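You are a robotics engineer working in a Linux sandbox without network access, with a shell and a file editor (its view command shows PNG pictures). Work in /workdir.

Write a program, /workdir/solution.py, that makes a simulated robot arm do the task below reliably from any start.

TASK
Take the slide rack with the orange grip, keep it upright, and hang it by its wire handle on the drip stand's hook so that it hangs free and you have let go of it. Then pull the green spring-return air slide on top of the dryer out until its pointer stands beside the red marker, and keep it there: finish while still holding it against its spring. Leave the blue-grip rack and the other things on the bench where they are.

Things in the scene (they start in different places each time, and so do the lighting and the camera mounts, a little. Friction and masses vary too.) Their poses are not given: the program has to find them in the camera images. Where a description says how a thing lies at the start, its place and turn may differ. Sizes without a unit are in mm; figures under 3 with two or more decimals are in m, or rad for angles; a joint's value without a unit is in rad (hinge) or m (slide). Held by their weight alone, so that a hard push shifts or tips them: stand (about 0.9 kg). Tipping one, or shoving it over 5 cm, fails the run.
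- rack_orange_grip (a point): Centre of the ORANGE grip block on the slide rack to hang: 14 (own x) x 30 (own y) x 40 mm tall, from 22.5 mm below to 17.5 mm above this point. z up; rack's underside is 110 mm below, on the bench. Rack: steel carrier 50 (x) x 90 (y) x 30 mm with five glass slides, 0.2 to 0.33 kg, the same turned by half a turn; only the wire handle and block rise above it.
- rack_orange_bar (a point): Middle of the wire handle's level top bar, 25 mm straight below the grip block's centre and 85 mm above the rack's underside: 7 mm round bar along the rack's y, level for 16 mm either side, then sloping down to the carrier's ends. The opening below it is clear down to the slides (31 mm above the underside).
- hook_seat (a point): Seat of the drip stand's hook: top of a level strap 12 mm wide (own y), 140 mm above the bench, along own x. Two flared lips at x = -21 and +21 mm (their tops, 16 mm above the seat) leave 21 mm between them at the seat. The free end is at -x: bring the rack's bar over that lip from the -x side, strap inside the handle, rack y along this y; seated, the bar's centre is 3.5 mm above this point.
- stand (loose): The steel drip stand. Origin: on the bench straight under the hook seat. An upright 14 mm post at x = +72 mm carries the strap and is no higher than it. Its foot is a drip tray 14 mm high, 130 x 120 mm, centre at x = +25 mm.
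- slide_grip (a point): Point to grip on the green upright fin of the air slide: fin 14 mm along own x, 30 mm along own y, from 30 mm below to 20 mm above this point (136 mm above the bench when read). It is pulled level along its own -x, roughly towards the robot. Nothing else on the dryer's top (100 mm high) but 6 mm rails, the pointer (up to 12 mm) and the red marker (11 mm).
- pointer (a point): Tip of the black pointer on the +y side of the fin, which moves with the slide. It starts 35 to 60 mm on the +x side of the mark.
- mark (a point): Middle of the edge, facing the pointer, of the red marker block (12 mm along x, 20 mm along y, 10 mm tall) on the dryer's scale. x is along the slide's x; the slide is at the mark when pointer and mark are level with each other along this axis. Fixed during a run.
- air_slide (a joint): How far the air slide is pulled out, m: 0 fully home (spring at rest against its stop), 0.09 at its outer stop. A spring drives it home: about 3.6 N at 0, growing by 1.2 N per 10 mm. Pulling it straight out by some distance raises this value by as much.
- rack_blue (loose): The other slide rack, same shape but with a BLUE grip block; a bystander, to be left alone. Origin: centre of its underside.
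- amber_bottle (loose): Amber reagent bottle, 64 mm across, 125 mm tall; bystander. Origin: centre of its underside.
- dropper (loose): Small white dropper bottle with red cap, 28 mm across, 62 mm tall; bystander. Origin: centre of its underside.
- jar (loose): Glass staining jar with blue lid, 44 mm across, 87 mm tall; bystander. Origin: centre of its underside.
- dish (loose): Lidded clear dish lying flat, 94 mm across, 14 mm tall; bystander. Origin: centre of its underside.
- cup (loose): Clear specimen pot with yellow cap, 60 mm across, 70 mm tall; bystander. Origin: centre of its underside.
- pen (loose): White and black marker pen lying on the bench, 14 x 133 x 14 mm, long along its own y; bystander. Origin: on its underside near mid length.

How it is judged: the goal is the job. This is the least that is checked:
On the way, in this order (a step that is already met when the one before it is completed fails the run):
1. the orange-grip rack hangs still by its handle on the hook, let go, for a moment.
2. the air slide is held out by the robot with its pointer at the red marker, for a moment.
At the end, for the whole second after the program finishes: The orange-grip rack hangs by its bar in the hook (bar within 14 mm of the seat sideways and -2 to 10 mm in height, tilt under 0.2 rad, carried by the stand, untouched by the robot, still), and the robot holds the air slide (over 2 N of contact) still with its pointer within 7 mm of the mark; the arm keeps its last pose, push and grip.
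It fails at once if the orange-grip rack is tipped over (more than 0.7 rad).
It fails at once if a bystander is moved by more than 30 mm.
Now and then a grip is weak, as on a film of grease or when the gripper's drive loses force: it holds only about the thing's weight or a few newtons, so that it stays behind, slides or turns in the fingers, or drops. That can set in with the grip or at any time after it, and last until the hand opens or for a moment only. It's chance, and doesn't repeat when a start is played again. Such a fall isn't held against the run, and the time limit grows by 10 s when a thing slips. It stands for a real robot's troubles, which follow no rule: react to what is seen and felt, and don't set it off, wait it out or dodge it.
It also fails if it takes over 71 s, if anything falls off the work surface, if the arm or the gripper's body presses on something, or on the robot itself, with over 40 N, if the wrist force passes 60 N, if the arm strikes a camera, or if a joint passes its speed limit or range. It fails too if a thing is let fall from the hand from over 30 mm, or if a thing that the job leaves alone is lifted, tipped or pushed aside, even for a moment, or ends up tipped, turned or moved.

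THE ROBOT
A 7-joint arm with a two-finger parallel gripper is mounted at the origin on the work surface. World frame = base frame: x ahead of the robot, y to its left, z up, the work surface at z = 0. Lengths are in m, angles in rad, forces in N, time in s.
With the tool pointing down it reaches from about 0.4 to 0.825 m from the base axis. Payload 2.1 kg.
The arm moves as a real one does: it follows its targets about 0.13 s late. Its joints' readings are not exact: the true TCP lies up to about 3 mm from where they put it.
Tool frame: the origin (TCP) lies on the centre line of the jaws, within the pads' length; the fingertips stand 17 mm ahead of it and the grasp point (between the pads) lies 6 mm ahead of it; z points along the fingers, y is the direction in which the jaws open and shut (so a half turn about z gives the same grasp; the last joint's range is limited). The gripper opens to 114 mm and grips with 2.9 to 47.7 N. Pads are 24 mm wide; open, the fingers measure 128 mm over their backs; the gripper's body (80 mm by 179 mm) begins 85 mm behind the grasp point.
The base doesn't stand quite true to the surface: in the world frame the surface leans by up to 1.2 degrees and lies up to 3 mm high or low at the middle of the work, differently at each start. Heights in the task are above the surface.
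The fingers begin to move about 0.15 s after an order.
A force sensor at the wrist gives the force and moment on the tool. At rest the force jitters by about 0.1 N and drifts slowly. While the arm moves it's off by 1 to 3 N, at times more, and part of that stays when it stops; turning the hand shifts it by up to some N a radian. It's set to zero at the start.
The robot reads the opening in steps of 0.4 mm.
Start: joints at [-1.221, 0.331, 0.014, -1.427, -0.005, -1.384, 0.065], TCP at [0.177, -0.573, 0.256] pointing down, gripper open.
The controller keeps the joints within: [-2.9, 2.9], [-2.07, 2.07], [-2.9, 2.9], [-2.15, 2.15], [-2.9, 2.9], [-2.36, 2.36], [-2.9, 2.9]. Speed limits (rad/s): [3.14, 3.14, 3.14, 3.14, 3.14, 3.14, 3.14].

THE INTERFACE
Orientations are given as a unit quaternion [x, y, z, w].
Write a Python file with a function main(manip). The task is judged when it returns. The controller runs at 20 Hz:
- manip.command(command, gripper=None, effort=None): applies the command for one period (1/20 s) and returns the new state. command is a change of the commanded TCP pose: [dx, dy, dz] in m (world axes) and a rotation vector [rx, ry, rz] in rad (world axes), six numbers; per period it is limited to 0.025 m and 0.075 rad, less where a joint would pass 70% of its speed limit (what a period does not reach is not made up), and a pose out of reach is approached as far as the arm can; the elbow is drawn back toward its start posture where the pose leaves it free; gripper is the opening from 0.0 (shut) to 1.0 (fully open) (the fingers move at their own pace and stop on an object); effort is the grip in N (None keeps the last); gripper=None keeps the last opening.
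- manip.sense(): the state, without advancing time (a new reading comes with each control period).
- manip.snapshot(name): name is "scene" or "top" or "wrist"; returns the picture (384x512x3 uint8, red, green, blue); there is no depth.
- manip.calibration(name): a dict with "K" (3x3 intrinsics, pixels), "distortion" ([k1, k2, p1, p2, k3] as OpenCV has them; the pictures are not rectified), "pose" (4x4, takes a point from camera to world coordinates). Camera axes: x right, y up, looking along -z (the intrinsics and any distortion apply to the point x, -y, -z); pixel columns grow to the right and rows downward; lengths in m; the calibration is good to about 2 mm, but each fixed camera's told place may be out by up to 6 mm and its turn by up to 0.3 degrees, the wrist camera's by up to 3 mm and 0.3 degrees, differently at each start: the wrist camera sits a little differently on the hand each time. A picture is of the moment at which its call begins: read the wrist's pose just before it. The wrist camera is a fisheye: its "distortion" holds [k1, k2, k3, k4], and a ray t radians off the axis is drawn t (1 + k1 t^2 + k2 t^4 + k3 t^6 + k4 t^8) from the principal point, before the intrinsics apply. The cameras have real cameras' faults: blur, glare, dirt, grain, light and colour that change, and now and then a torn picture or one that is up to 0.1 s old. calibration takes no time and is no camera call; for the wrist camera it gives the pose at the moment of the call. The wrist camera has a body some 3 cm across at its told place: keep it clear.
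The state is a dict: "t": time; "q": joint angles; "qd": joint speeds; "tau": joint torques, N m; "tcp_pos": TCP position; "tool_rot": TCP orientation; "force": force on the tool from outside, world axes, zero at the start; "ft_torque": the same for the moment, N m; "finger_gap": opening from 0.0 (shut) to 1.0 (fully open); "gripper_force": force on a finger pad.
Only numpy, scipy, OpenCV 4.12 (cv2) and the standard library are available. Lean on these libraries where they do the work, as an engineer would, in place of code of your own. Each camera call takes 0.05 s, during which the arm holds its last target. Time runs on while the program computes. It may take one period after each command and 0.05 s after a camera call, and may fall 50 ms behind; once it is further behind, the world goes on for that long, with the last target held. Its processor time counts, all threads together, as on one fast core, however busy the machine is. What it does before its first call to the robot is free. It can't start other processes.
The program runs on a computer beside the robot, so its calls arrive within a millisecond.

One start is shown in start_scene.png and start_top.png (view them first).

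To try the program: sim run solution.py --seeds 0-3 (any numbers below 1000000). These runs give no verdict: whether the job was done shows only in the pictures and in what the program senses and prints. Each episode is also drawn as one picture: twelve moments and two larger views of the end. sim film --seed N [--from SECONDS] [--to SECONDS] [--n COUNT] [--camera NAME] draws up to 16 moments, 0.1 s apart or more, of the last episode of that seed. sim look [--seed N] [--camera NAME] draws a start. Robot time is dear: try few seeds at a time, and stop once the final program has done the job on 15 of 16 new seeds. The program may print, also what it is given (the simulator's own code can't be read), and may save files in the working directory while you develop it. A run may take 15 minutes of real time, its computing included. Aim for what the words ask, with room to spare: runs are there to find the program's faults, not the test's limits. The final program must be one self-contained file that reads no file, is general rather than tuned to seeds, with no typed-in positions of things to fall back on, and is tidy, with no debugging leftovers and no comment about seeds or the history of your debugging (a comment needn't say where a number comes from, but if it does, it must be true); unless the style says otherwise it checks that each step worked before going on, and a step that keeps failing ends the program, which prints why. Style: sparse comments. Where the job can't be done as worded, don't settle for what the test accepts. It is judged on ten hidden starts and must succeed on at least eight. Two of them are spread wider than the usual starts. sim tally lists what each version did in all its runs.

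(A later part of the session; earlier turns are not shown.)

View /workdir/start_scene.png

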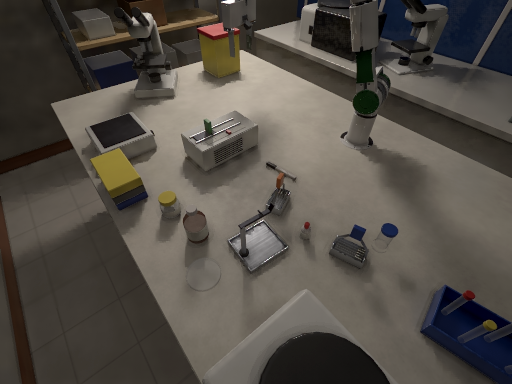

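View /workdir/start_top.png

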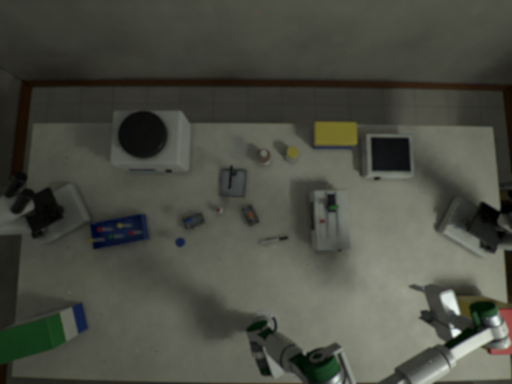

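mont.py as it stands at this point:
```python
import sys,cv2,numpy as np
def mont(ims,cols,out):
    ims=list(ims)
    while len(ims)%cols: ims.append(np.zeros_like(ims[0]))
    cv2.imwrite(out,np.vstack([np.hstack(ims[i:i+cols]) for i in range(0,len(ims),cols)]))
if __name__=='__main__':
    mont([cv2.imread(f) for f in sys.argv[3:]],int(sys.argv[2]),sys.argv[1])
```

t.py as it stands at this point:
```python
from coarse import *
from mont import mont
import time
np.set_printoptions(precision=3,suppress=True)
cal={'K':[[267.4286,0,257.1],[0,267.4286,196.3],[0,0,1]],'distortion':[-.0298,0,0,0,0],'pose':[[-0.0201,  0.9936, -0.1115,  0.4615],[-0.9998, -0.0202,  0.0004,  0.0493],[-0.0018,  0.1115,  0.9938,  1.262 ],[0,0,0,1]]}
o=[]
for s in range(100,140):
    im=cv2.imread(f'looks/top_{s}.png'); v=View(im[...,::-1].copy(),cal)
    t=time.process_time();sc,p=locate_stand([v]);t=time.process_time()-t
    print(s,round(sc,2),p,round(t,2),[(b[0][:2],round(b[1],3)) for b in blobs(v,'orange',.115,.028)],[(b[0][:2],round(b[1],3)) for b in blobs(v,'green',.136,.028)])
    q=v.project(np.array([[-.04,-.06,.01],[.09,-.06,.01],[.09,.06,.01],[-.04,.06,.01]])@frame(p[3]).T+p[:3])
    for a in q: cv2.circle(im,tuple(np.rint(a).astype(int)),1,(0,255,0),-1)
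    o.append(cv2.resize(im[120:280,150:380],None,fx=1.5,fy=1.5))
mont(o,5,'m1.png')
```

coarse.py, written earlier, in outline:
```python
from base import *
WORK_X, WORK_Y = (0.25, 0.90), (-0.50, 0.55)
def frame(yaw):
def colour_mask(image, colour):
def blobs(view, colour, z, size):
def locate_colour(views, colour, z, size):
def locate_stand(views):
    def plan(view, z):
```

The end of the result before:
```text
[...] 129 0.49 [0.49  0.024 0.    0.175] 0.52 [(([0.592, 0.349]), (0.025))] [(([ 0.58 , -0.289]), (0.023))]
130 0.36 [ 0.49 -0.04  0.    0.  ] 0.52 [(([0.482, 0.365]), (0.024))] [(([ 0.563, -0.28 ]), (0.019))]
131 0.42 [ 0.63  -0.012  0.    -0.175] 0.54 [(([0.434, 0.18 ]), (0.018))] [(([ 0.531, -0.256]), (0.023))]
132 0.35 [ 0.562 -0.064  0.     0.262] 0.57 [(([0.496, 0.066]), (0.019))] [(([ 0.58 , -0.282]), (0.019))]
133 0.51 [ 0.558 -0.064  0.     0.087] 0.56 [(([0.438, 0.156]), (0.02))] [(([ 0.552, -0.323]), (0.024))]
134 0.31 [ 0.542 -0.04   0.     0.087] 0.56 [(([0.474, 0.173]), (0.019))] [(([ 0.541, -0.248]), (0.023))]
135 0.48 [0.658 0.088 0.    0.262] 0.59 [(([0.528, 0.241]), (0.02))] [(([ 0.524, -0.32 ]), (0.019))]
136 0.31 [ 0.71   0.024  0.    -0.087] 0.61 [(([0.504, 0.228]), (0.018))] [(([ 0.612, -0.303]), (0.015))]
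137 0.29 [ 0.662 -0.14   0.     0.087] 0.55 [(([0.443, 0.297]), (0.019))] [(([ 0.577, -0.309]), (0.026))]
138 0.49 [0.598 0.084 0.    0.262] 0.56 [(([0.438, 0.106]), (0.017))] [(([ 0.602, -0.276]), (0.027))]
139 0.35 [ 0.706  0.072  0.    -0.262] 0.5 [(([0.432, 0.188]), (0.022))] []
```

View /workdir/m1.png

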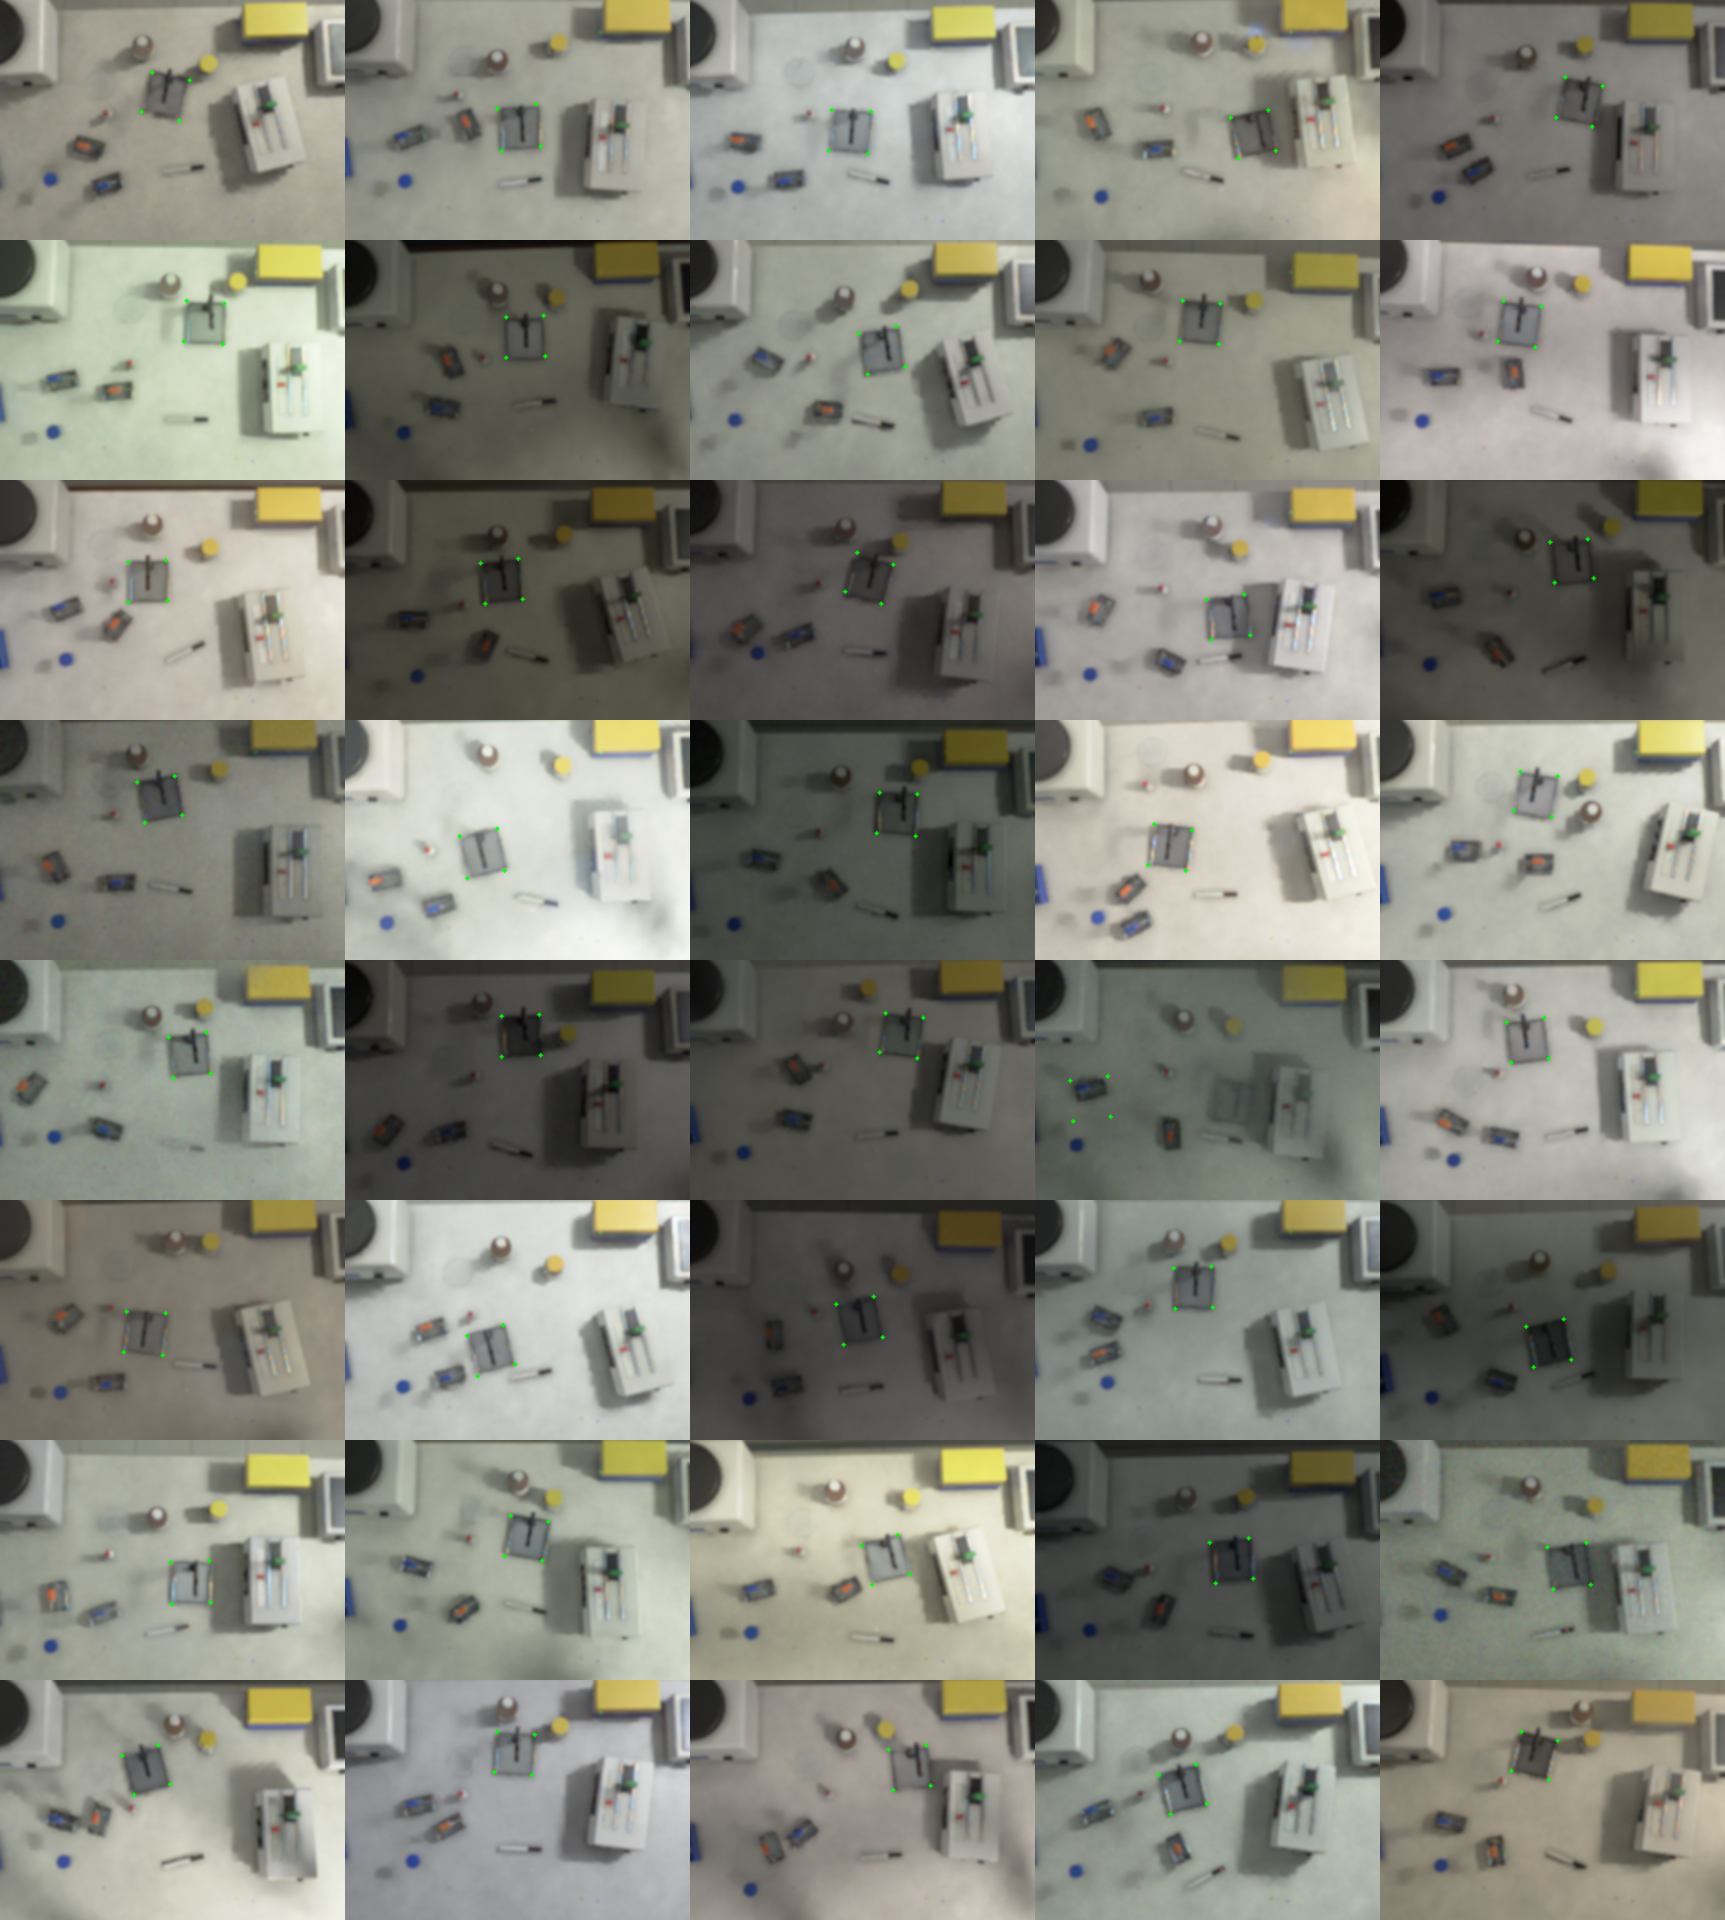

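```bash
cd /workdir; cat > arm.py <<'E'

PERIOD = 0.05


def wrap(angle, period=2 * np.pi):
    return (angle + period / 2) % period - period / 2


def pointing_down(yaw):
    return Rot.from_euler("xz", [np.pi, yaw])


class Arm:
    """Moves the tool, pointing down. Its yaw is the heading of the camera's side of the hand."""

    def __init__(self, manip):
        self.manip = manip
        self.state = manip.sense()
        self.pos = self.tcp.copy()
        self.rot = Rot.from_quat(self.state["tool_rot"])

    @property
    def tcp(self):
        return np.asarray(self.state["tcp_pos"], float)

    @property
    def yaw(self):
        x = self.rot.apply([1, 0, 0])
        return np.arctan2(x[1], x[0])

    def step(self, pos=None, rot=None, **grip):
        pos = self.pos if pos is None else np.array(pos, float)
        rot = self.rot if rot is None else rot
        self.state = self.manip.command(np.r_[pos - self.pos, (rot * self.rot.inv()).as_rotvec()], **grip)
        self.pos, self.rot = pos, rot
        LOG.append((self.state, self.pos))

    def wait(self, seconds):
        for _ in range(round(seconds / PERIOD)):
            self.step()

    def move(self, goal, yaw=None, speed=0.3):
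        def polar(p, heading):
            bearing = np.arctan2(p[1], p[0])
            return np.array([np.hypot(p[0], p[1]), bearing, p[2], wrap(heading - bearing)])

        a, b = polar(self.pos, self.yaw), polar(goal, self.yaw if yaw is None else yaw)
        lean = (self.rot * pointing_down(self.yaw).inv()).as_rotvec()
        length = np.linalg.norm(goal - self.pos)
        turn = max(abs(b[3] - a[3]), abs(b[1] + b[3] - a[1] - a[3]))
        seconds = max(length / speed, np.sqrt(length * 5), turn / 0.85, np.sqrt(turn), 0.2)
        for u in np.linspace(0, 1, int(seconds / PERIOD) + 2)[1:]:
            s = (1 - np.cos(np.pi * u)) / 2
            r, bearing, z, twist = a + s * (b - a)
            self.step([r * np.cos(bearing), r * np.sin(bearing), z],
                      Rot.from_rotvec((1 - s) * lean) * pointing_down(bearing + twist))

    def settle(self):
        goal, yaw = self.pos, self.yaw
        for _ in range(3):
            self.wait(0.3)
            rot = Rot.from_quat(self.state["tool_rot"])
            print('err', (self.tcp - goal) * 1000, (rot * self.rot.inv()).as_rotvec())
            if np.linalg.norm(self.tcp - goal) < 0.001 and (rot * self.rot.inv()).magnitude() < 0.01:
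                break
            self.pos, self.rot = self.tcp, rot
            self.move(goal, yaw)

    def look(self, name="wrist"):
        cal = self.manip.calibration(name)
        view = View(self.manip.snapshot(name), cal)
        SHOTS.append((name, view.image, cal, self.state))
        return view
E
cat > m1.py <<'E'
import pickle, os
LOG=[];SHOTS=[]
np.set_printoptions(precision=3,suppress=True)
def wb(v):
    g=np.median(v.image[130:300,150:380].reshape(-1,3),axis=0); v.image=np.clip(v.image*(140/g),0,255).astype(np.uint8); return v
def main(m):
    a=Arm(m)
    try:
        vs=[wb(a.look('top')),wb(a.look('scene'))]
        o=locate_colour(vs,'orange',.115,.025); g=locate_colour(vs,'green',.136,.025); sc,st=locate_stand(vs)
        print(o,g,sc,st)
        a.step()
        a.move(np.array([.5,-.1,.33]),0.6);a.settle();a.look()
        for p,yaw in ((g,0),(st[:3],st[3]),(o,0)):
            for d in ((-.06,-.04),(0,0),(.06,-.04)):
                a.move(np.r_[p[:2],0]+frame(yaw)@np.r_[d,.21],yaw+np.pi/2);a.settle();a.look()
        print(a.state['t'])
    finally:
        os.makedirs('/workdir/d',exist_ok=True)
        pickle.dump((SHOTS,LOG),open('/workdir/d/a_%06d.pkl'%(SHOTS[0][1].sum()%1000000),'wb')); print(SHOTS[0][1].sum()%1000000)
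E
(cat base.py; tail -n +2 coarse.py; cat arm.py m1.py) > p1.py; sim run p1.py --seeds 1-3
```

```text
seed 1: ran (21.12 s, 0.42 s of it while the program computed)
  peaks (forces smoothed over 0.04 s; joint_speed as a share of its limit): {'wrist_N': 1.66, 'joint_speed': 0.42}
  printed:
    [0.533 0.372 0.115] [ 0.546 -0.294  0.136] 0.341041 [0.678 0.08  0.    0.262]
    err [-3.842 -3.183  4.21 ] [ 0.    -0.006 -0.004]
    err [2.921 2.569 0.36 ] [ 0.001 -0.003  0.005]
    err [-0.299 -2.463  0.006] [-0.    -0.001 -0.004]
    err [1.326 2.677 0.084] [ 0.    -0.     0.006]
    err [-1.266 -1.607 -0.036] [-0.     0.    -0.004]
    err [ 0.143  0.152 -0.063] [-0. -0.  0.]
    err [-0.044  1.101  0.002] [0.001 0.002 0.002]
    err [-0.134 -1.059 -0.01 ] [-0.    -0.001 -0.002]
    err [ 0.371  0.07  -0.027] [-0.    -0.001  0.001]
    err [0.159 0.522 0.113] [-0.    -0.     0.001]
    err [ 0.215 -0.147 -0.141] [-0.001 -0.     0.   ]
    err [-0.081  0.557  0.201] [-0.    -0.     0.001]
    err [-0.217  1.565  0.084] [0.001 0.    0.002]
    err [ 0.258 -1.697 -0.11 ] [-0.001 -0.    -0.002]
    err [0.188 0.371 0.004] [-0.    -0.001  0.   ]
    err [ 0.523  0.259 -0.151] [-0.001 -0.    -0.001]
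    err [0.155 0.617 0.271] [ 0.001 -0.002  0.001]
    err [-0.839  0.712 -0.008] [-0.     0.001  0.003]
    err [ 0.694 -0.213 -0.109] [-0.    -0.002 -0.001]
    19.775
    515000
seed 2: ran (19.22 s, 0.62 s of it while the program computed)
  peaks (forces smoothed over 0.04 s; joint_speed as a share of its limit): {'wrist_N': 1.56, 'joint_speed': 0.41}
  printed:
    [0.548 0.282 0.115] [ 0.574 -0.28   0.136] 0.46023345 [ 0.466  0.028  0.    -0.175]
    err [-5.622 -1.774  1.785] [-0.004 -0.003 -0.001]
    err [ 2.289 -0.446  0.321] [ 0.001 -0.004 -0.002]
    err [-0.316  0.104  0.073] [0.    0.001 0.001]
    err [0.061 0.79  0.196] [-0.001  0.001  0.002]
    err [0.236 0.481 0.108] [-0.002  0.     0.   ]
    err [0.034 0.364 0.197] [-0.002  0.     0.001]
    err [-0.27   0.287  0.249] [-0.     0.002  0.   ]
    err [-0.159  0.894  0.041] [-0.001 -0.     0.004]
    err [0.002 1.503 0.08 ] [0.    0.    0.003]
    err [-0.322 -1.396 -0.004] [-0.001  0.001 -0.002]
    err [-0.235 -0.02  -0.004] [-0.     0.001 -0.   ]
    err [ 0.047  0.251 -0.028] [-0.    -0.001 -0.   ]
    err [-0.072  0.48   0.072] [ 0.    -0.001  0.   ]
    err [-0.735  2.4   -0.04 ] [0.002 0.    0.005]
    err [ 0.696 -2.339  0.047] [-0.002 -0.    -0.005]
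    err [-0.183 -0.158 -0.018] [-0.     0.001 -0.   ]
    17.8667
    981520
seed 3: ran (20.32 s, 0.68 s of it while the program computed)
  peaks (forces smoothed over 0.04 s; joint_speed as a share of its limit): {'wrist_N': 1.53, 'joint_speed': 0.42}
  printed:
    [0.339 0.266 0.115] [ 0.522 -0.307  0.136] 0.2825667 [ 0.55  -0.116  0.     0.087]
    err [-5.085 -2.58   1.804] [-0.003 -0.005 -0.   ]
    err [ 1.621 -0.124  0.304] [ 0.001 -0.001 -0.001]
    err [ 0.052 -0.068  0.073] [ 0. -0.  0.]
    err [1.511 0.524 0.894] [-0.    -0.002  0.002]
    err [-1.602 -0.581 -0.925] [ 0.001  0.002 -0.002]
    err [-0.532  0.453 -0.732] [0.001 0.001 0.   ]
    err [1.433 0.237 0.812] [-0.001 -0.002  0.002]
    err [-0.484 -0.941  0.332] [ 0.    -0.    -0.002]
    err [-0.313  0.283 -0.245] [0.001 0.001 0.   ]
    err [-0.142  0.529 -0.352] [0. 0. 0.]
    err [ 0.191 -0.27  -0.422] [ 0.  0. -0.]
    err [ 0.155  0.996 -0.335] [-0.     0.     0.003]
    err [-0.43  -0.808  0.006] [ 0.001  0.001 -0.003]
    err [-0.268 -0.329  0.113] [ 0.     0.    -0.002]
    err [ 0.432 -0.743  0.437] [ 0.004 -0.002 -0.006]
    err [-0.327 -0.884 -0.061] [ 0.001 -0.    -0.003]
    err [-0.459 -0.476  0.027] [ 0.001  0.    -0.001]
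    18.975
    68570
seed 1 drawn, picture: /workdir/pics/film_4_1.png
seed 2 drawn, picture: /workdir/pics/film_4_2.png
seed 3 drawn, picture: /workdir/pics/film_4_3.png
3 run
```

```bash
cd /workdir; ls d; mv d/a_515000.pkl d/a1.pkl; mv d/a_981520.pkl d/a2.pkl; mv d/a_068570.pkl d/a3.pkl; cat > t.py <<'E'
import pickle,cv2,numpy as np
from mont import mont
S,L=pickle.load(open('d/a1.pkl','rb'))
mont([s[1][...,::-1] for s in S],3,'m1.png')
E
python3 t.py
```

View /workdir/m1.png

```text
a_068570.pkl
a_515000.pkl
a_981520.pkl
```

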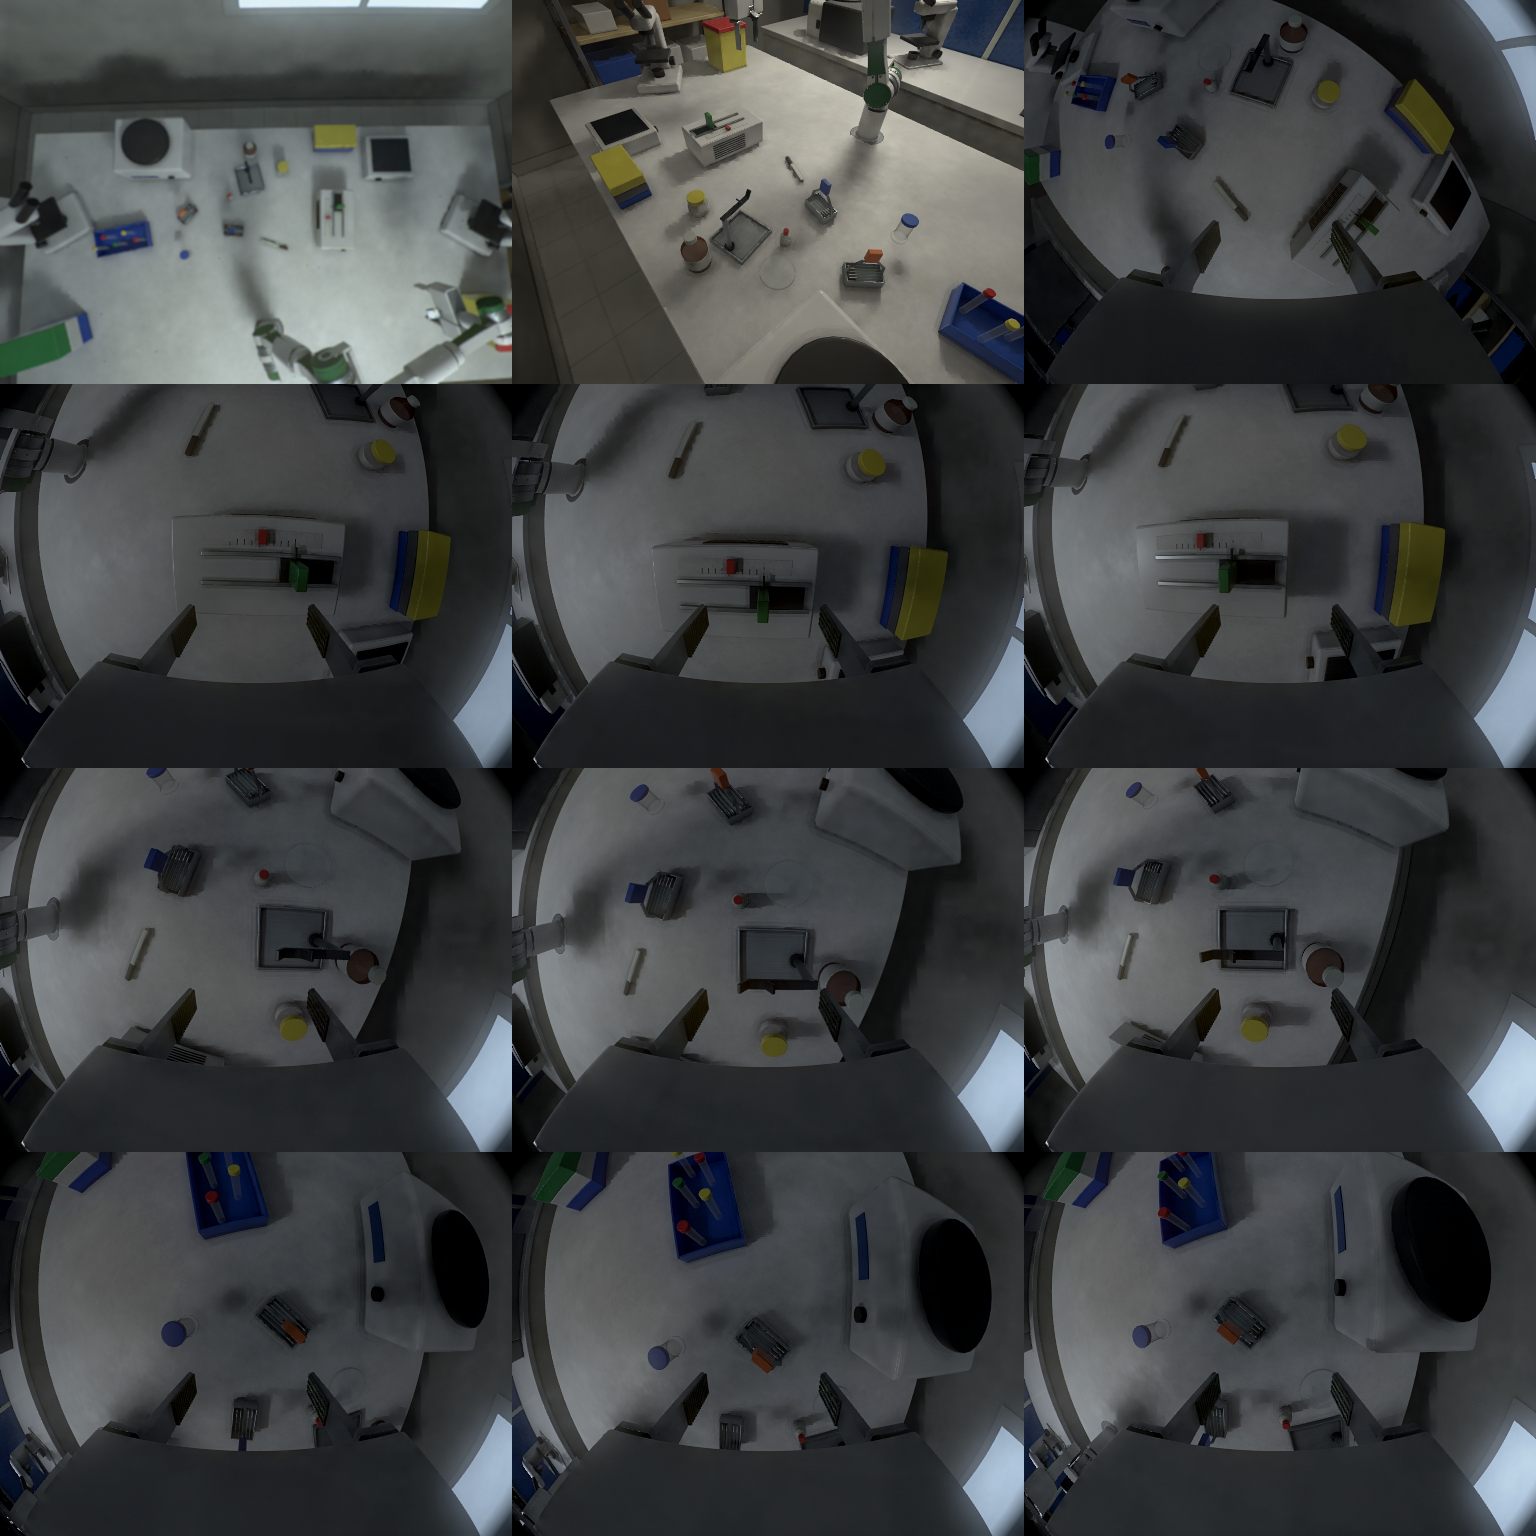

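```bash
cd /workdir; cat > t.py <<'E'
import pickle
from coarse import *
from mont import mont
P={1:([0.533,0.372,.07],[.52,-.28,.11],[.70,.085,.08]),2:([.548,.282,.07],[.55,-.27,.11],[.49,.024,.08]),3:([.339,.266,.07],[.5,-.295,.11],[.575,-.114,.08])}
for name,k,idx in (('dry',1,(3,4,5)),('st',2,(6,7,8)),('rk',0,(9,10,11))):
  o=[]
  for s in (1,2,3):
    S,L=pickle.load(open(f'd/a{s}.pkl','rb'))
    for i in idx:
        v=View(S[i][1],S[i][2]);c=v.project(P[s][k]);w=(140,100) if k else (98,70)
        im=cv2.getRectSubPix(v.image,w,tuple(np.rint(c)+.5)).astype(float)
        im=np.clip((im/np.percentile(im,97))**.7*230,0,255).astype(np.uint8)
        o.append(cv2.resize(im[...,::-1],(490,350),interpolation=cv2.INTER_CUBIC))
  mont(o,3,name+'.png')
E
python3 t.py
```

View /workdir/dry.png

View /workdir/st.png

View /workdir/rk.png

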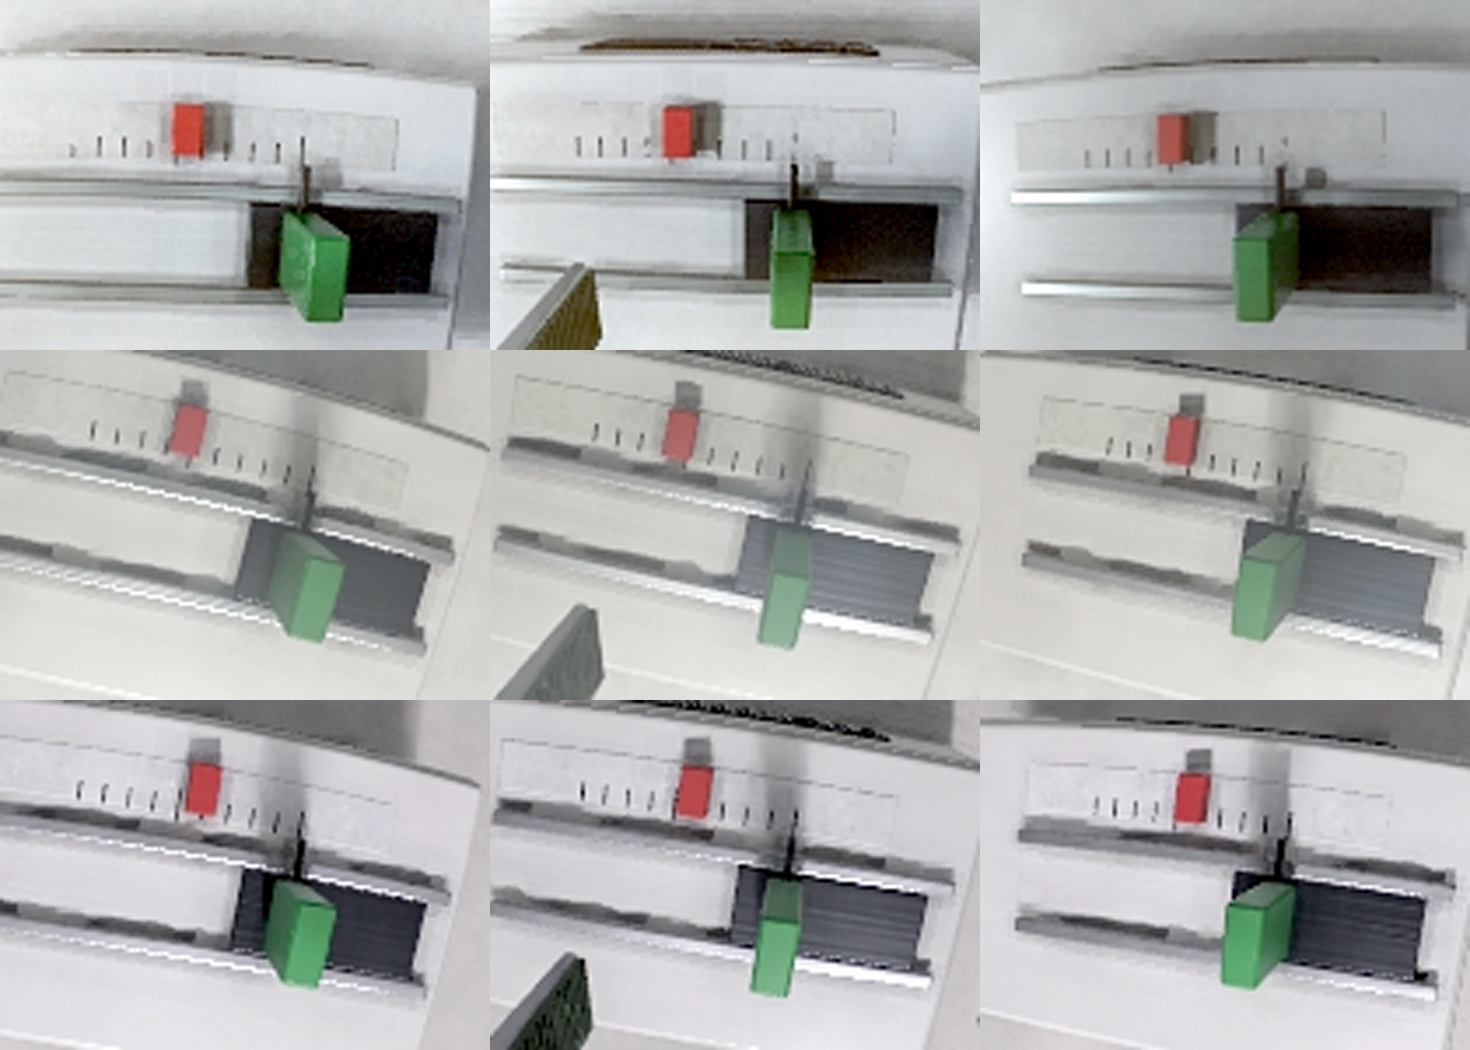

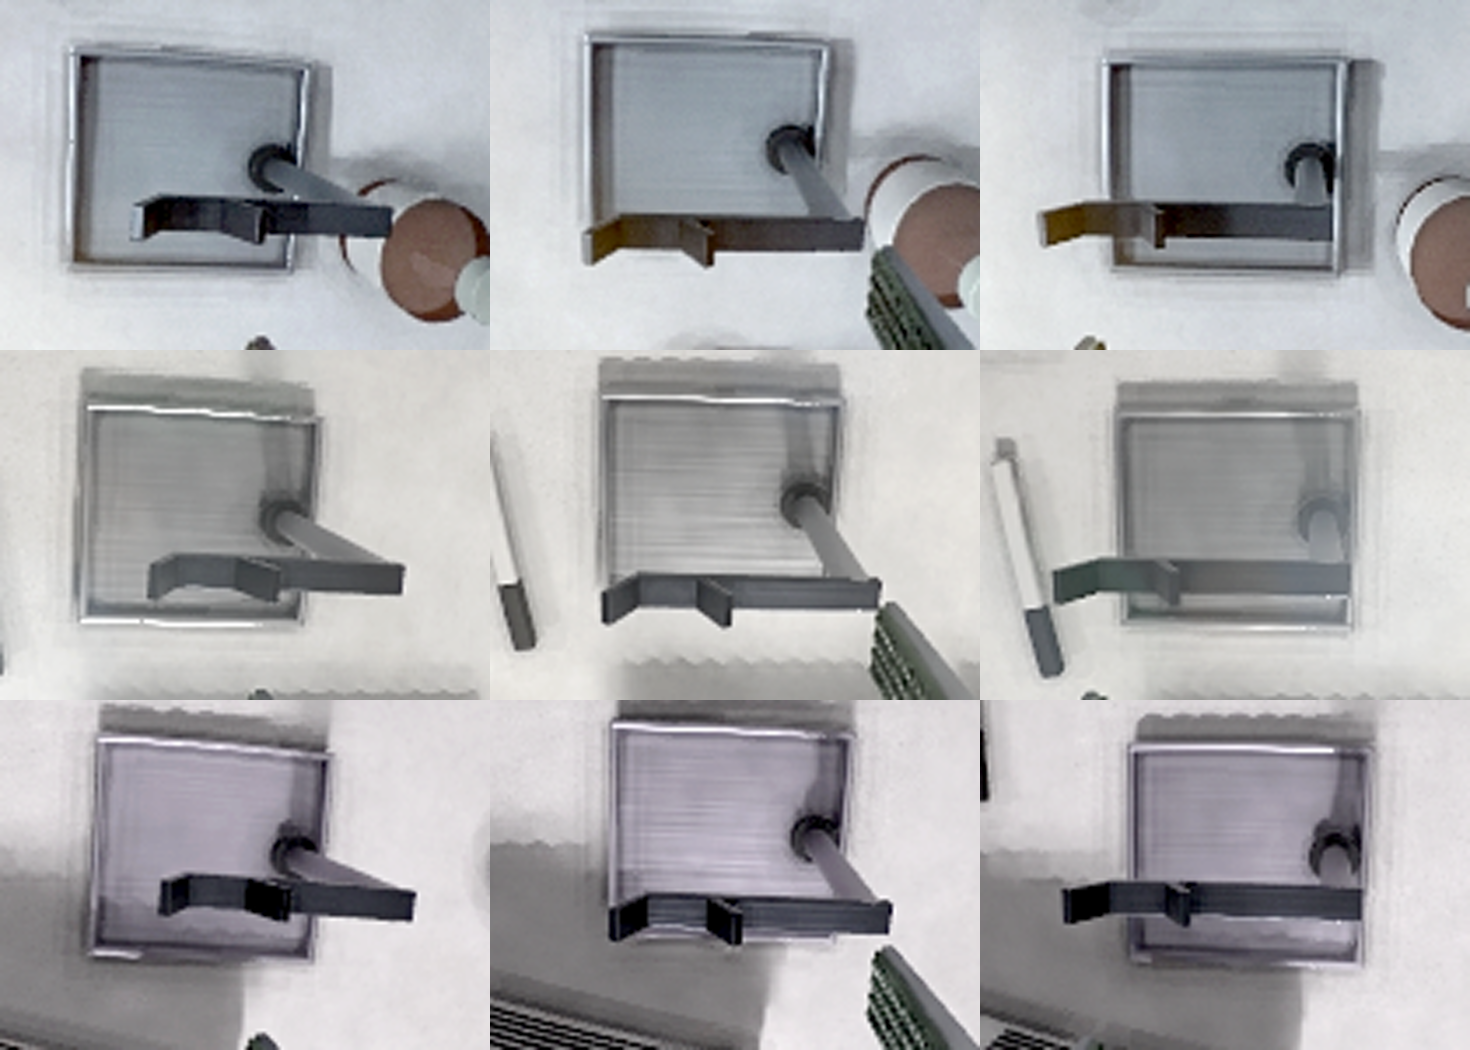

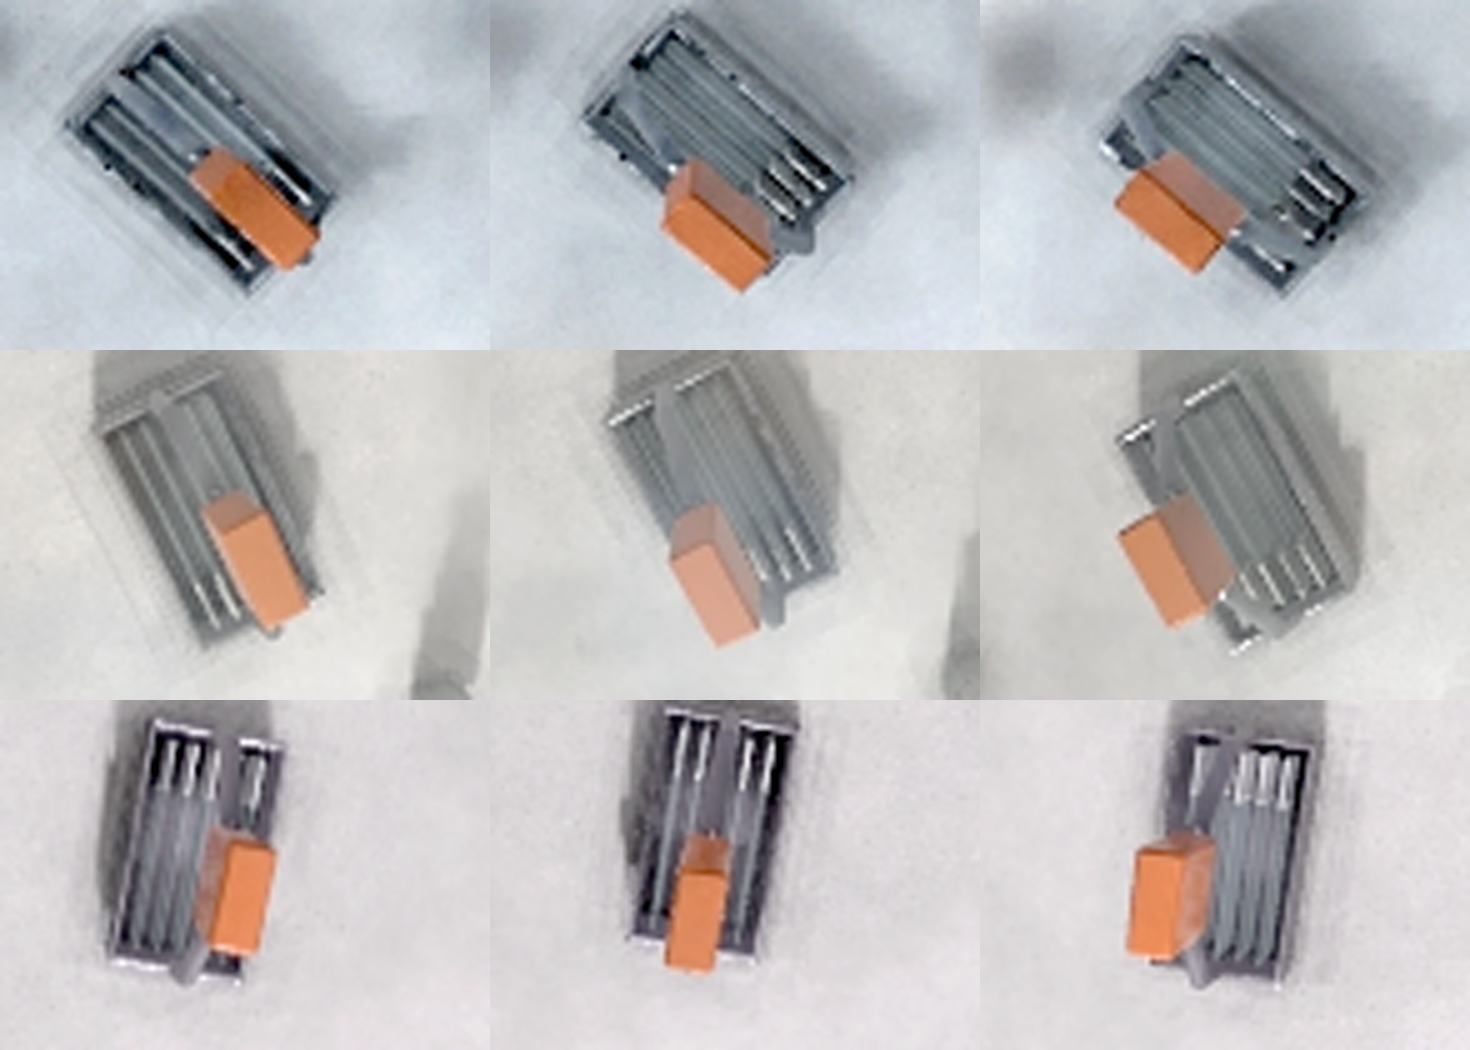

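```bash
cd /workdir; cat > t.py <<'E'
import pickle,numpy as np
np.set_printoptions(precision=2,suppress=True,linewidth=170)
from scipy.spatial.transform import Rotation as R
S,L=pickle.load(open('d/a1.pkl','rb'))
for s,p in L[40:130:2]: print(round(s['t'],2),(s['tcp_pos']-p)*1000,s['force'],round(abs(s['qd']).max(),3))
for k in (1,2,3):
  S,L=pickle.load(open(f'd/a{k}.pkl','rb'))
  for sh in S[2::2]:
    s=sh[3];x=R.from_quat(s['tool_rot']).apply([1,0,0]);print(s['q'],round(np.arctan2(x[1],x[0])-np.arctan2(s['tcp_pos'][1],s['tcp_pos'][0]),2),s['force'])
E
python3 t.py; python3 -c "import matplotlib"
```

```text
2.58 [ -1.71 -16.05   2.61] [ 0.78  4.01 -0.7 ] 0.326
2.67 [-2.41 -9.97  3.45] [0.16 2.18 1.6 ] 0.267
2.77 [-1.01 -4.36  4.13] [-0.11  2.53  1.16] 0.212
2.88 [-1.33 -0.85  4.34] [ 0.37  2.68 -0.09] 0.157
2.98 [-2.29 -0.67  4.22] [-0.38  2.14 -0.23] 0.159
3.08 [-3.55 -1.99  4.17] [-0.05  2.1  -0.25] 0.181
3.17 [-0.46 -1.71  0.57] [ 0.23  1.77 -0.03] 0.127
3.27 [-1.4  -3.78  2.53] [ 0.53  2.08 -0.41] 0.148
3.38 [-0.03 -1.73  2.11] [ 0.03  1.93 -0.42] 0.155
3.48 [1.76 0.57 0.54] [ 0.65  2.2  -0.08] 0.143
3.58 [2.55 2.01 0.27] [ 0.43  2.18 -0.47] 0.131
3.67 [2.92 2.57 0.36] [ 0.34  2.14 -0.24] 0.108
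3.77 [0.86 0.19 0.14] [ 0.45  2.56 -0.35] 0.117
3.88 [1.69 0.43 0.25] [ 0.04  2.51 -0.62] 0.119
3.98 [ 0.74 -0.99  0.2 ] [-0.35  2.33 -0.72] 0.111
4.08 [-0.12 -2.33  0.03] [ 0.2   2.53 -0.35] 0.098
4.17 [-0.37 -2.91  0.02] [ 0.38  2.12 -0.1 ] 0.088
4.28 [0.   0.03 0.02] [ 0.5   2.21 -0.25] 0.086
4.38 [-0.08 -0.69  0.01] [0.36 2.12 0.2 ] 0.092
4.47 [ 0.01 -0.12  0.03] [ 0.26  1.96 -0.  ] 0.095
4.62 [-0.05  3.5   1.04] [0.74 1.94 0.12] 0.071
4.72 [-0.28  9.66  3.28] [0.49 1.99 0.53] 0.165
4.83 [ 0.09 15.75  5.56] [ 0.39  2.49 -0.34] 0.455
4.92 [-0.06 20.41  7.92] [-0.18  2.65 -0.83] 0.675
5.03 [ 0.48 24.53 10.18] [-0.28  1.58  0.27] 0.866
5.12 [ 1.48 27.72 12.19] [0.75 1.51 0.66] 1.04
5.22 [ 2.84 30.17 13.75] [0.43 4.19 0.32] 1.167
5.33 [ 4.29 31.66 14.73] [-1.95  1.85  0.8 ] 1.257
5.42 [ 5.69 32.25 15.01] [-0.3   1.82 -1.91] 1.298
5.53 [ 6.82 31.88 14.58] [0.78 2.12 1.47] 1.304
5.62 [ 7.46 30.47 13.41] [-1.31  3.57  0.04] 1.291
5.72 [ 7.12 27.47 11.63] [-0.81  3.1  -1.21] 1.096
5.83 [ 5.68 23.11  9.41] [-1.68  2.78 -0.54] 1.041
5.92 [ 5.06 18.94  7.41] [-1.8  3.  -1.7] 0.823
6.03 [ 4.28 14.64  5.18] [-0.47  1.91  0.16] 0.628
6.12 [3.03 9.75 2.78] [-0.69  2.78 -0.23] 0.404
6.22 [1.72 5.06 0.58] [-1.13  3.02  0.2 ] 0.172
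6.33 [ 1.54  3.46 -0.01] [-1.35  2.21 -0.45] 0.053
6.42 [1.68 3.23 0.04] [-0.55  2.81  0.13] 0.034
6.53 [-0.38 -0.48  0.04] [-0.43  2.1  -0.01] 0.036
6.62 [-0.94 -0.85  0.07] [-0.46  2.32 -0.22] 0.045
6.72 [-1.12 -1.1   0.04] [-0.93  1.92  0.33] 0.033
6.83 [-1.52 -1.88 -0.04] [-0.83  2.48 -0.12] 0.029
6.92 [-1.43 -1.84 -0.05] [-0.86  2.65 -0.1 ] 0.02
7.03 [-1.27 -1.61 -0.04] [-0.68  2.48  0.11] 0.02
[-0.3   0.1   0.2  -1.55 -0.02 -1.5  -0.71] 0.8 [ 0.26  1.96 -0.  ]
[-0.47  0.39  0.05 -1.45 -0.02 -1.3  -1.99] 2.07 [-0.67  2.33  0.01]
[-0.01  0.4   0.15 -1.44 -0.06 -1.31 -1.69] 1.79 [-1.2   1.74 -0.2 ]
[ 0.06  0.66  0.14 -1.03 -0.08 -1.46 -1.66] 1.76 [-1.09  1.91 -0.15]
[ 0.61  0.45  0.08 -1.37 -0.04 -1.33 -0.88] 0.96 [-0.93  1.93  0.2 ]
[-0.32  0.09  0.22 -1.55 -0.02 -1.5  -0.7 ] 0.8 [-0.11  0.38  0.17]
[-0.47  0.42  0.11 -1.41 -0.05 -1.32 -1.93] 2.03 [-1.42  0.16 -0.12]
[ 0.02 -0.06  0.07 -1.98  0.   -1.22 -1.31] 1.4 [-0.35  0.18 -0.25]
[ 0.04  0.19 -0.01 -1.71  0.   -1.24 -1.37] 1.44 [-0.53  0.4  -0.21]
[ 0.45  0.37  0.12 -1.47 -0.04 -1.3  -1.  ] 1.1 [-0.68  0.64  0.17]
[-0.32  0.09  0.22 -1.55 -0.02 -1.5  -0.7 ] 0.8 [-0.51 -0.02 -0.13]
[-0.5   0.36  0.04 -1.49 -0.01 -1.29 -2.03] 2.1 [-0.44 -0.48 -0.31]
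[-0.28  0.19  0.05 -1.72 -0.01 -1.24 -1.89] 1.97 [-0.65 -0.35 -0.18]
[-0.22  0.41  0.05 -1.42 -0.02 -1.31 -1.82] 1.9 [-0.86 -0.84 -0.36]
[ 0.64 -0.01  0.11 -1.93  0.   -1.22 -0.82] 0.9 [-0.22 -0.32 -0.21]
Traceback (most recent call last):
  File "<string>", line 1, in <module>
    import matplotlib
ModuleNotFoundError: No module named 'matplotlib'
```

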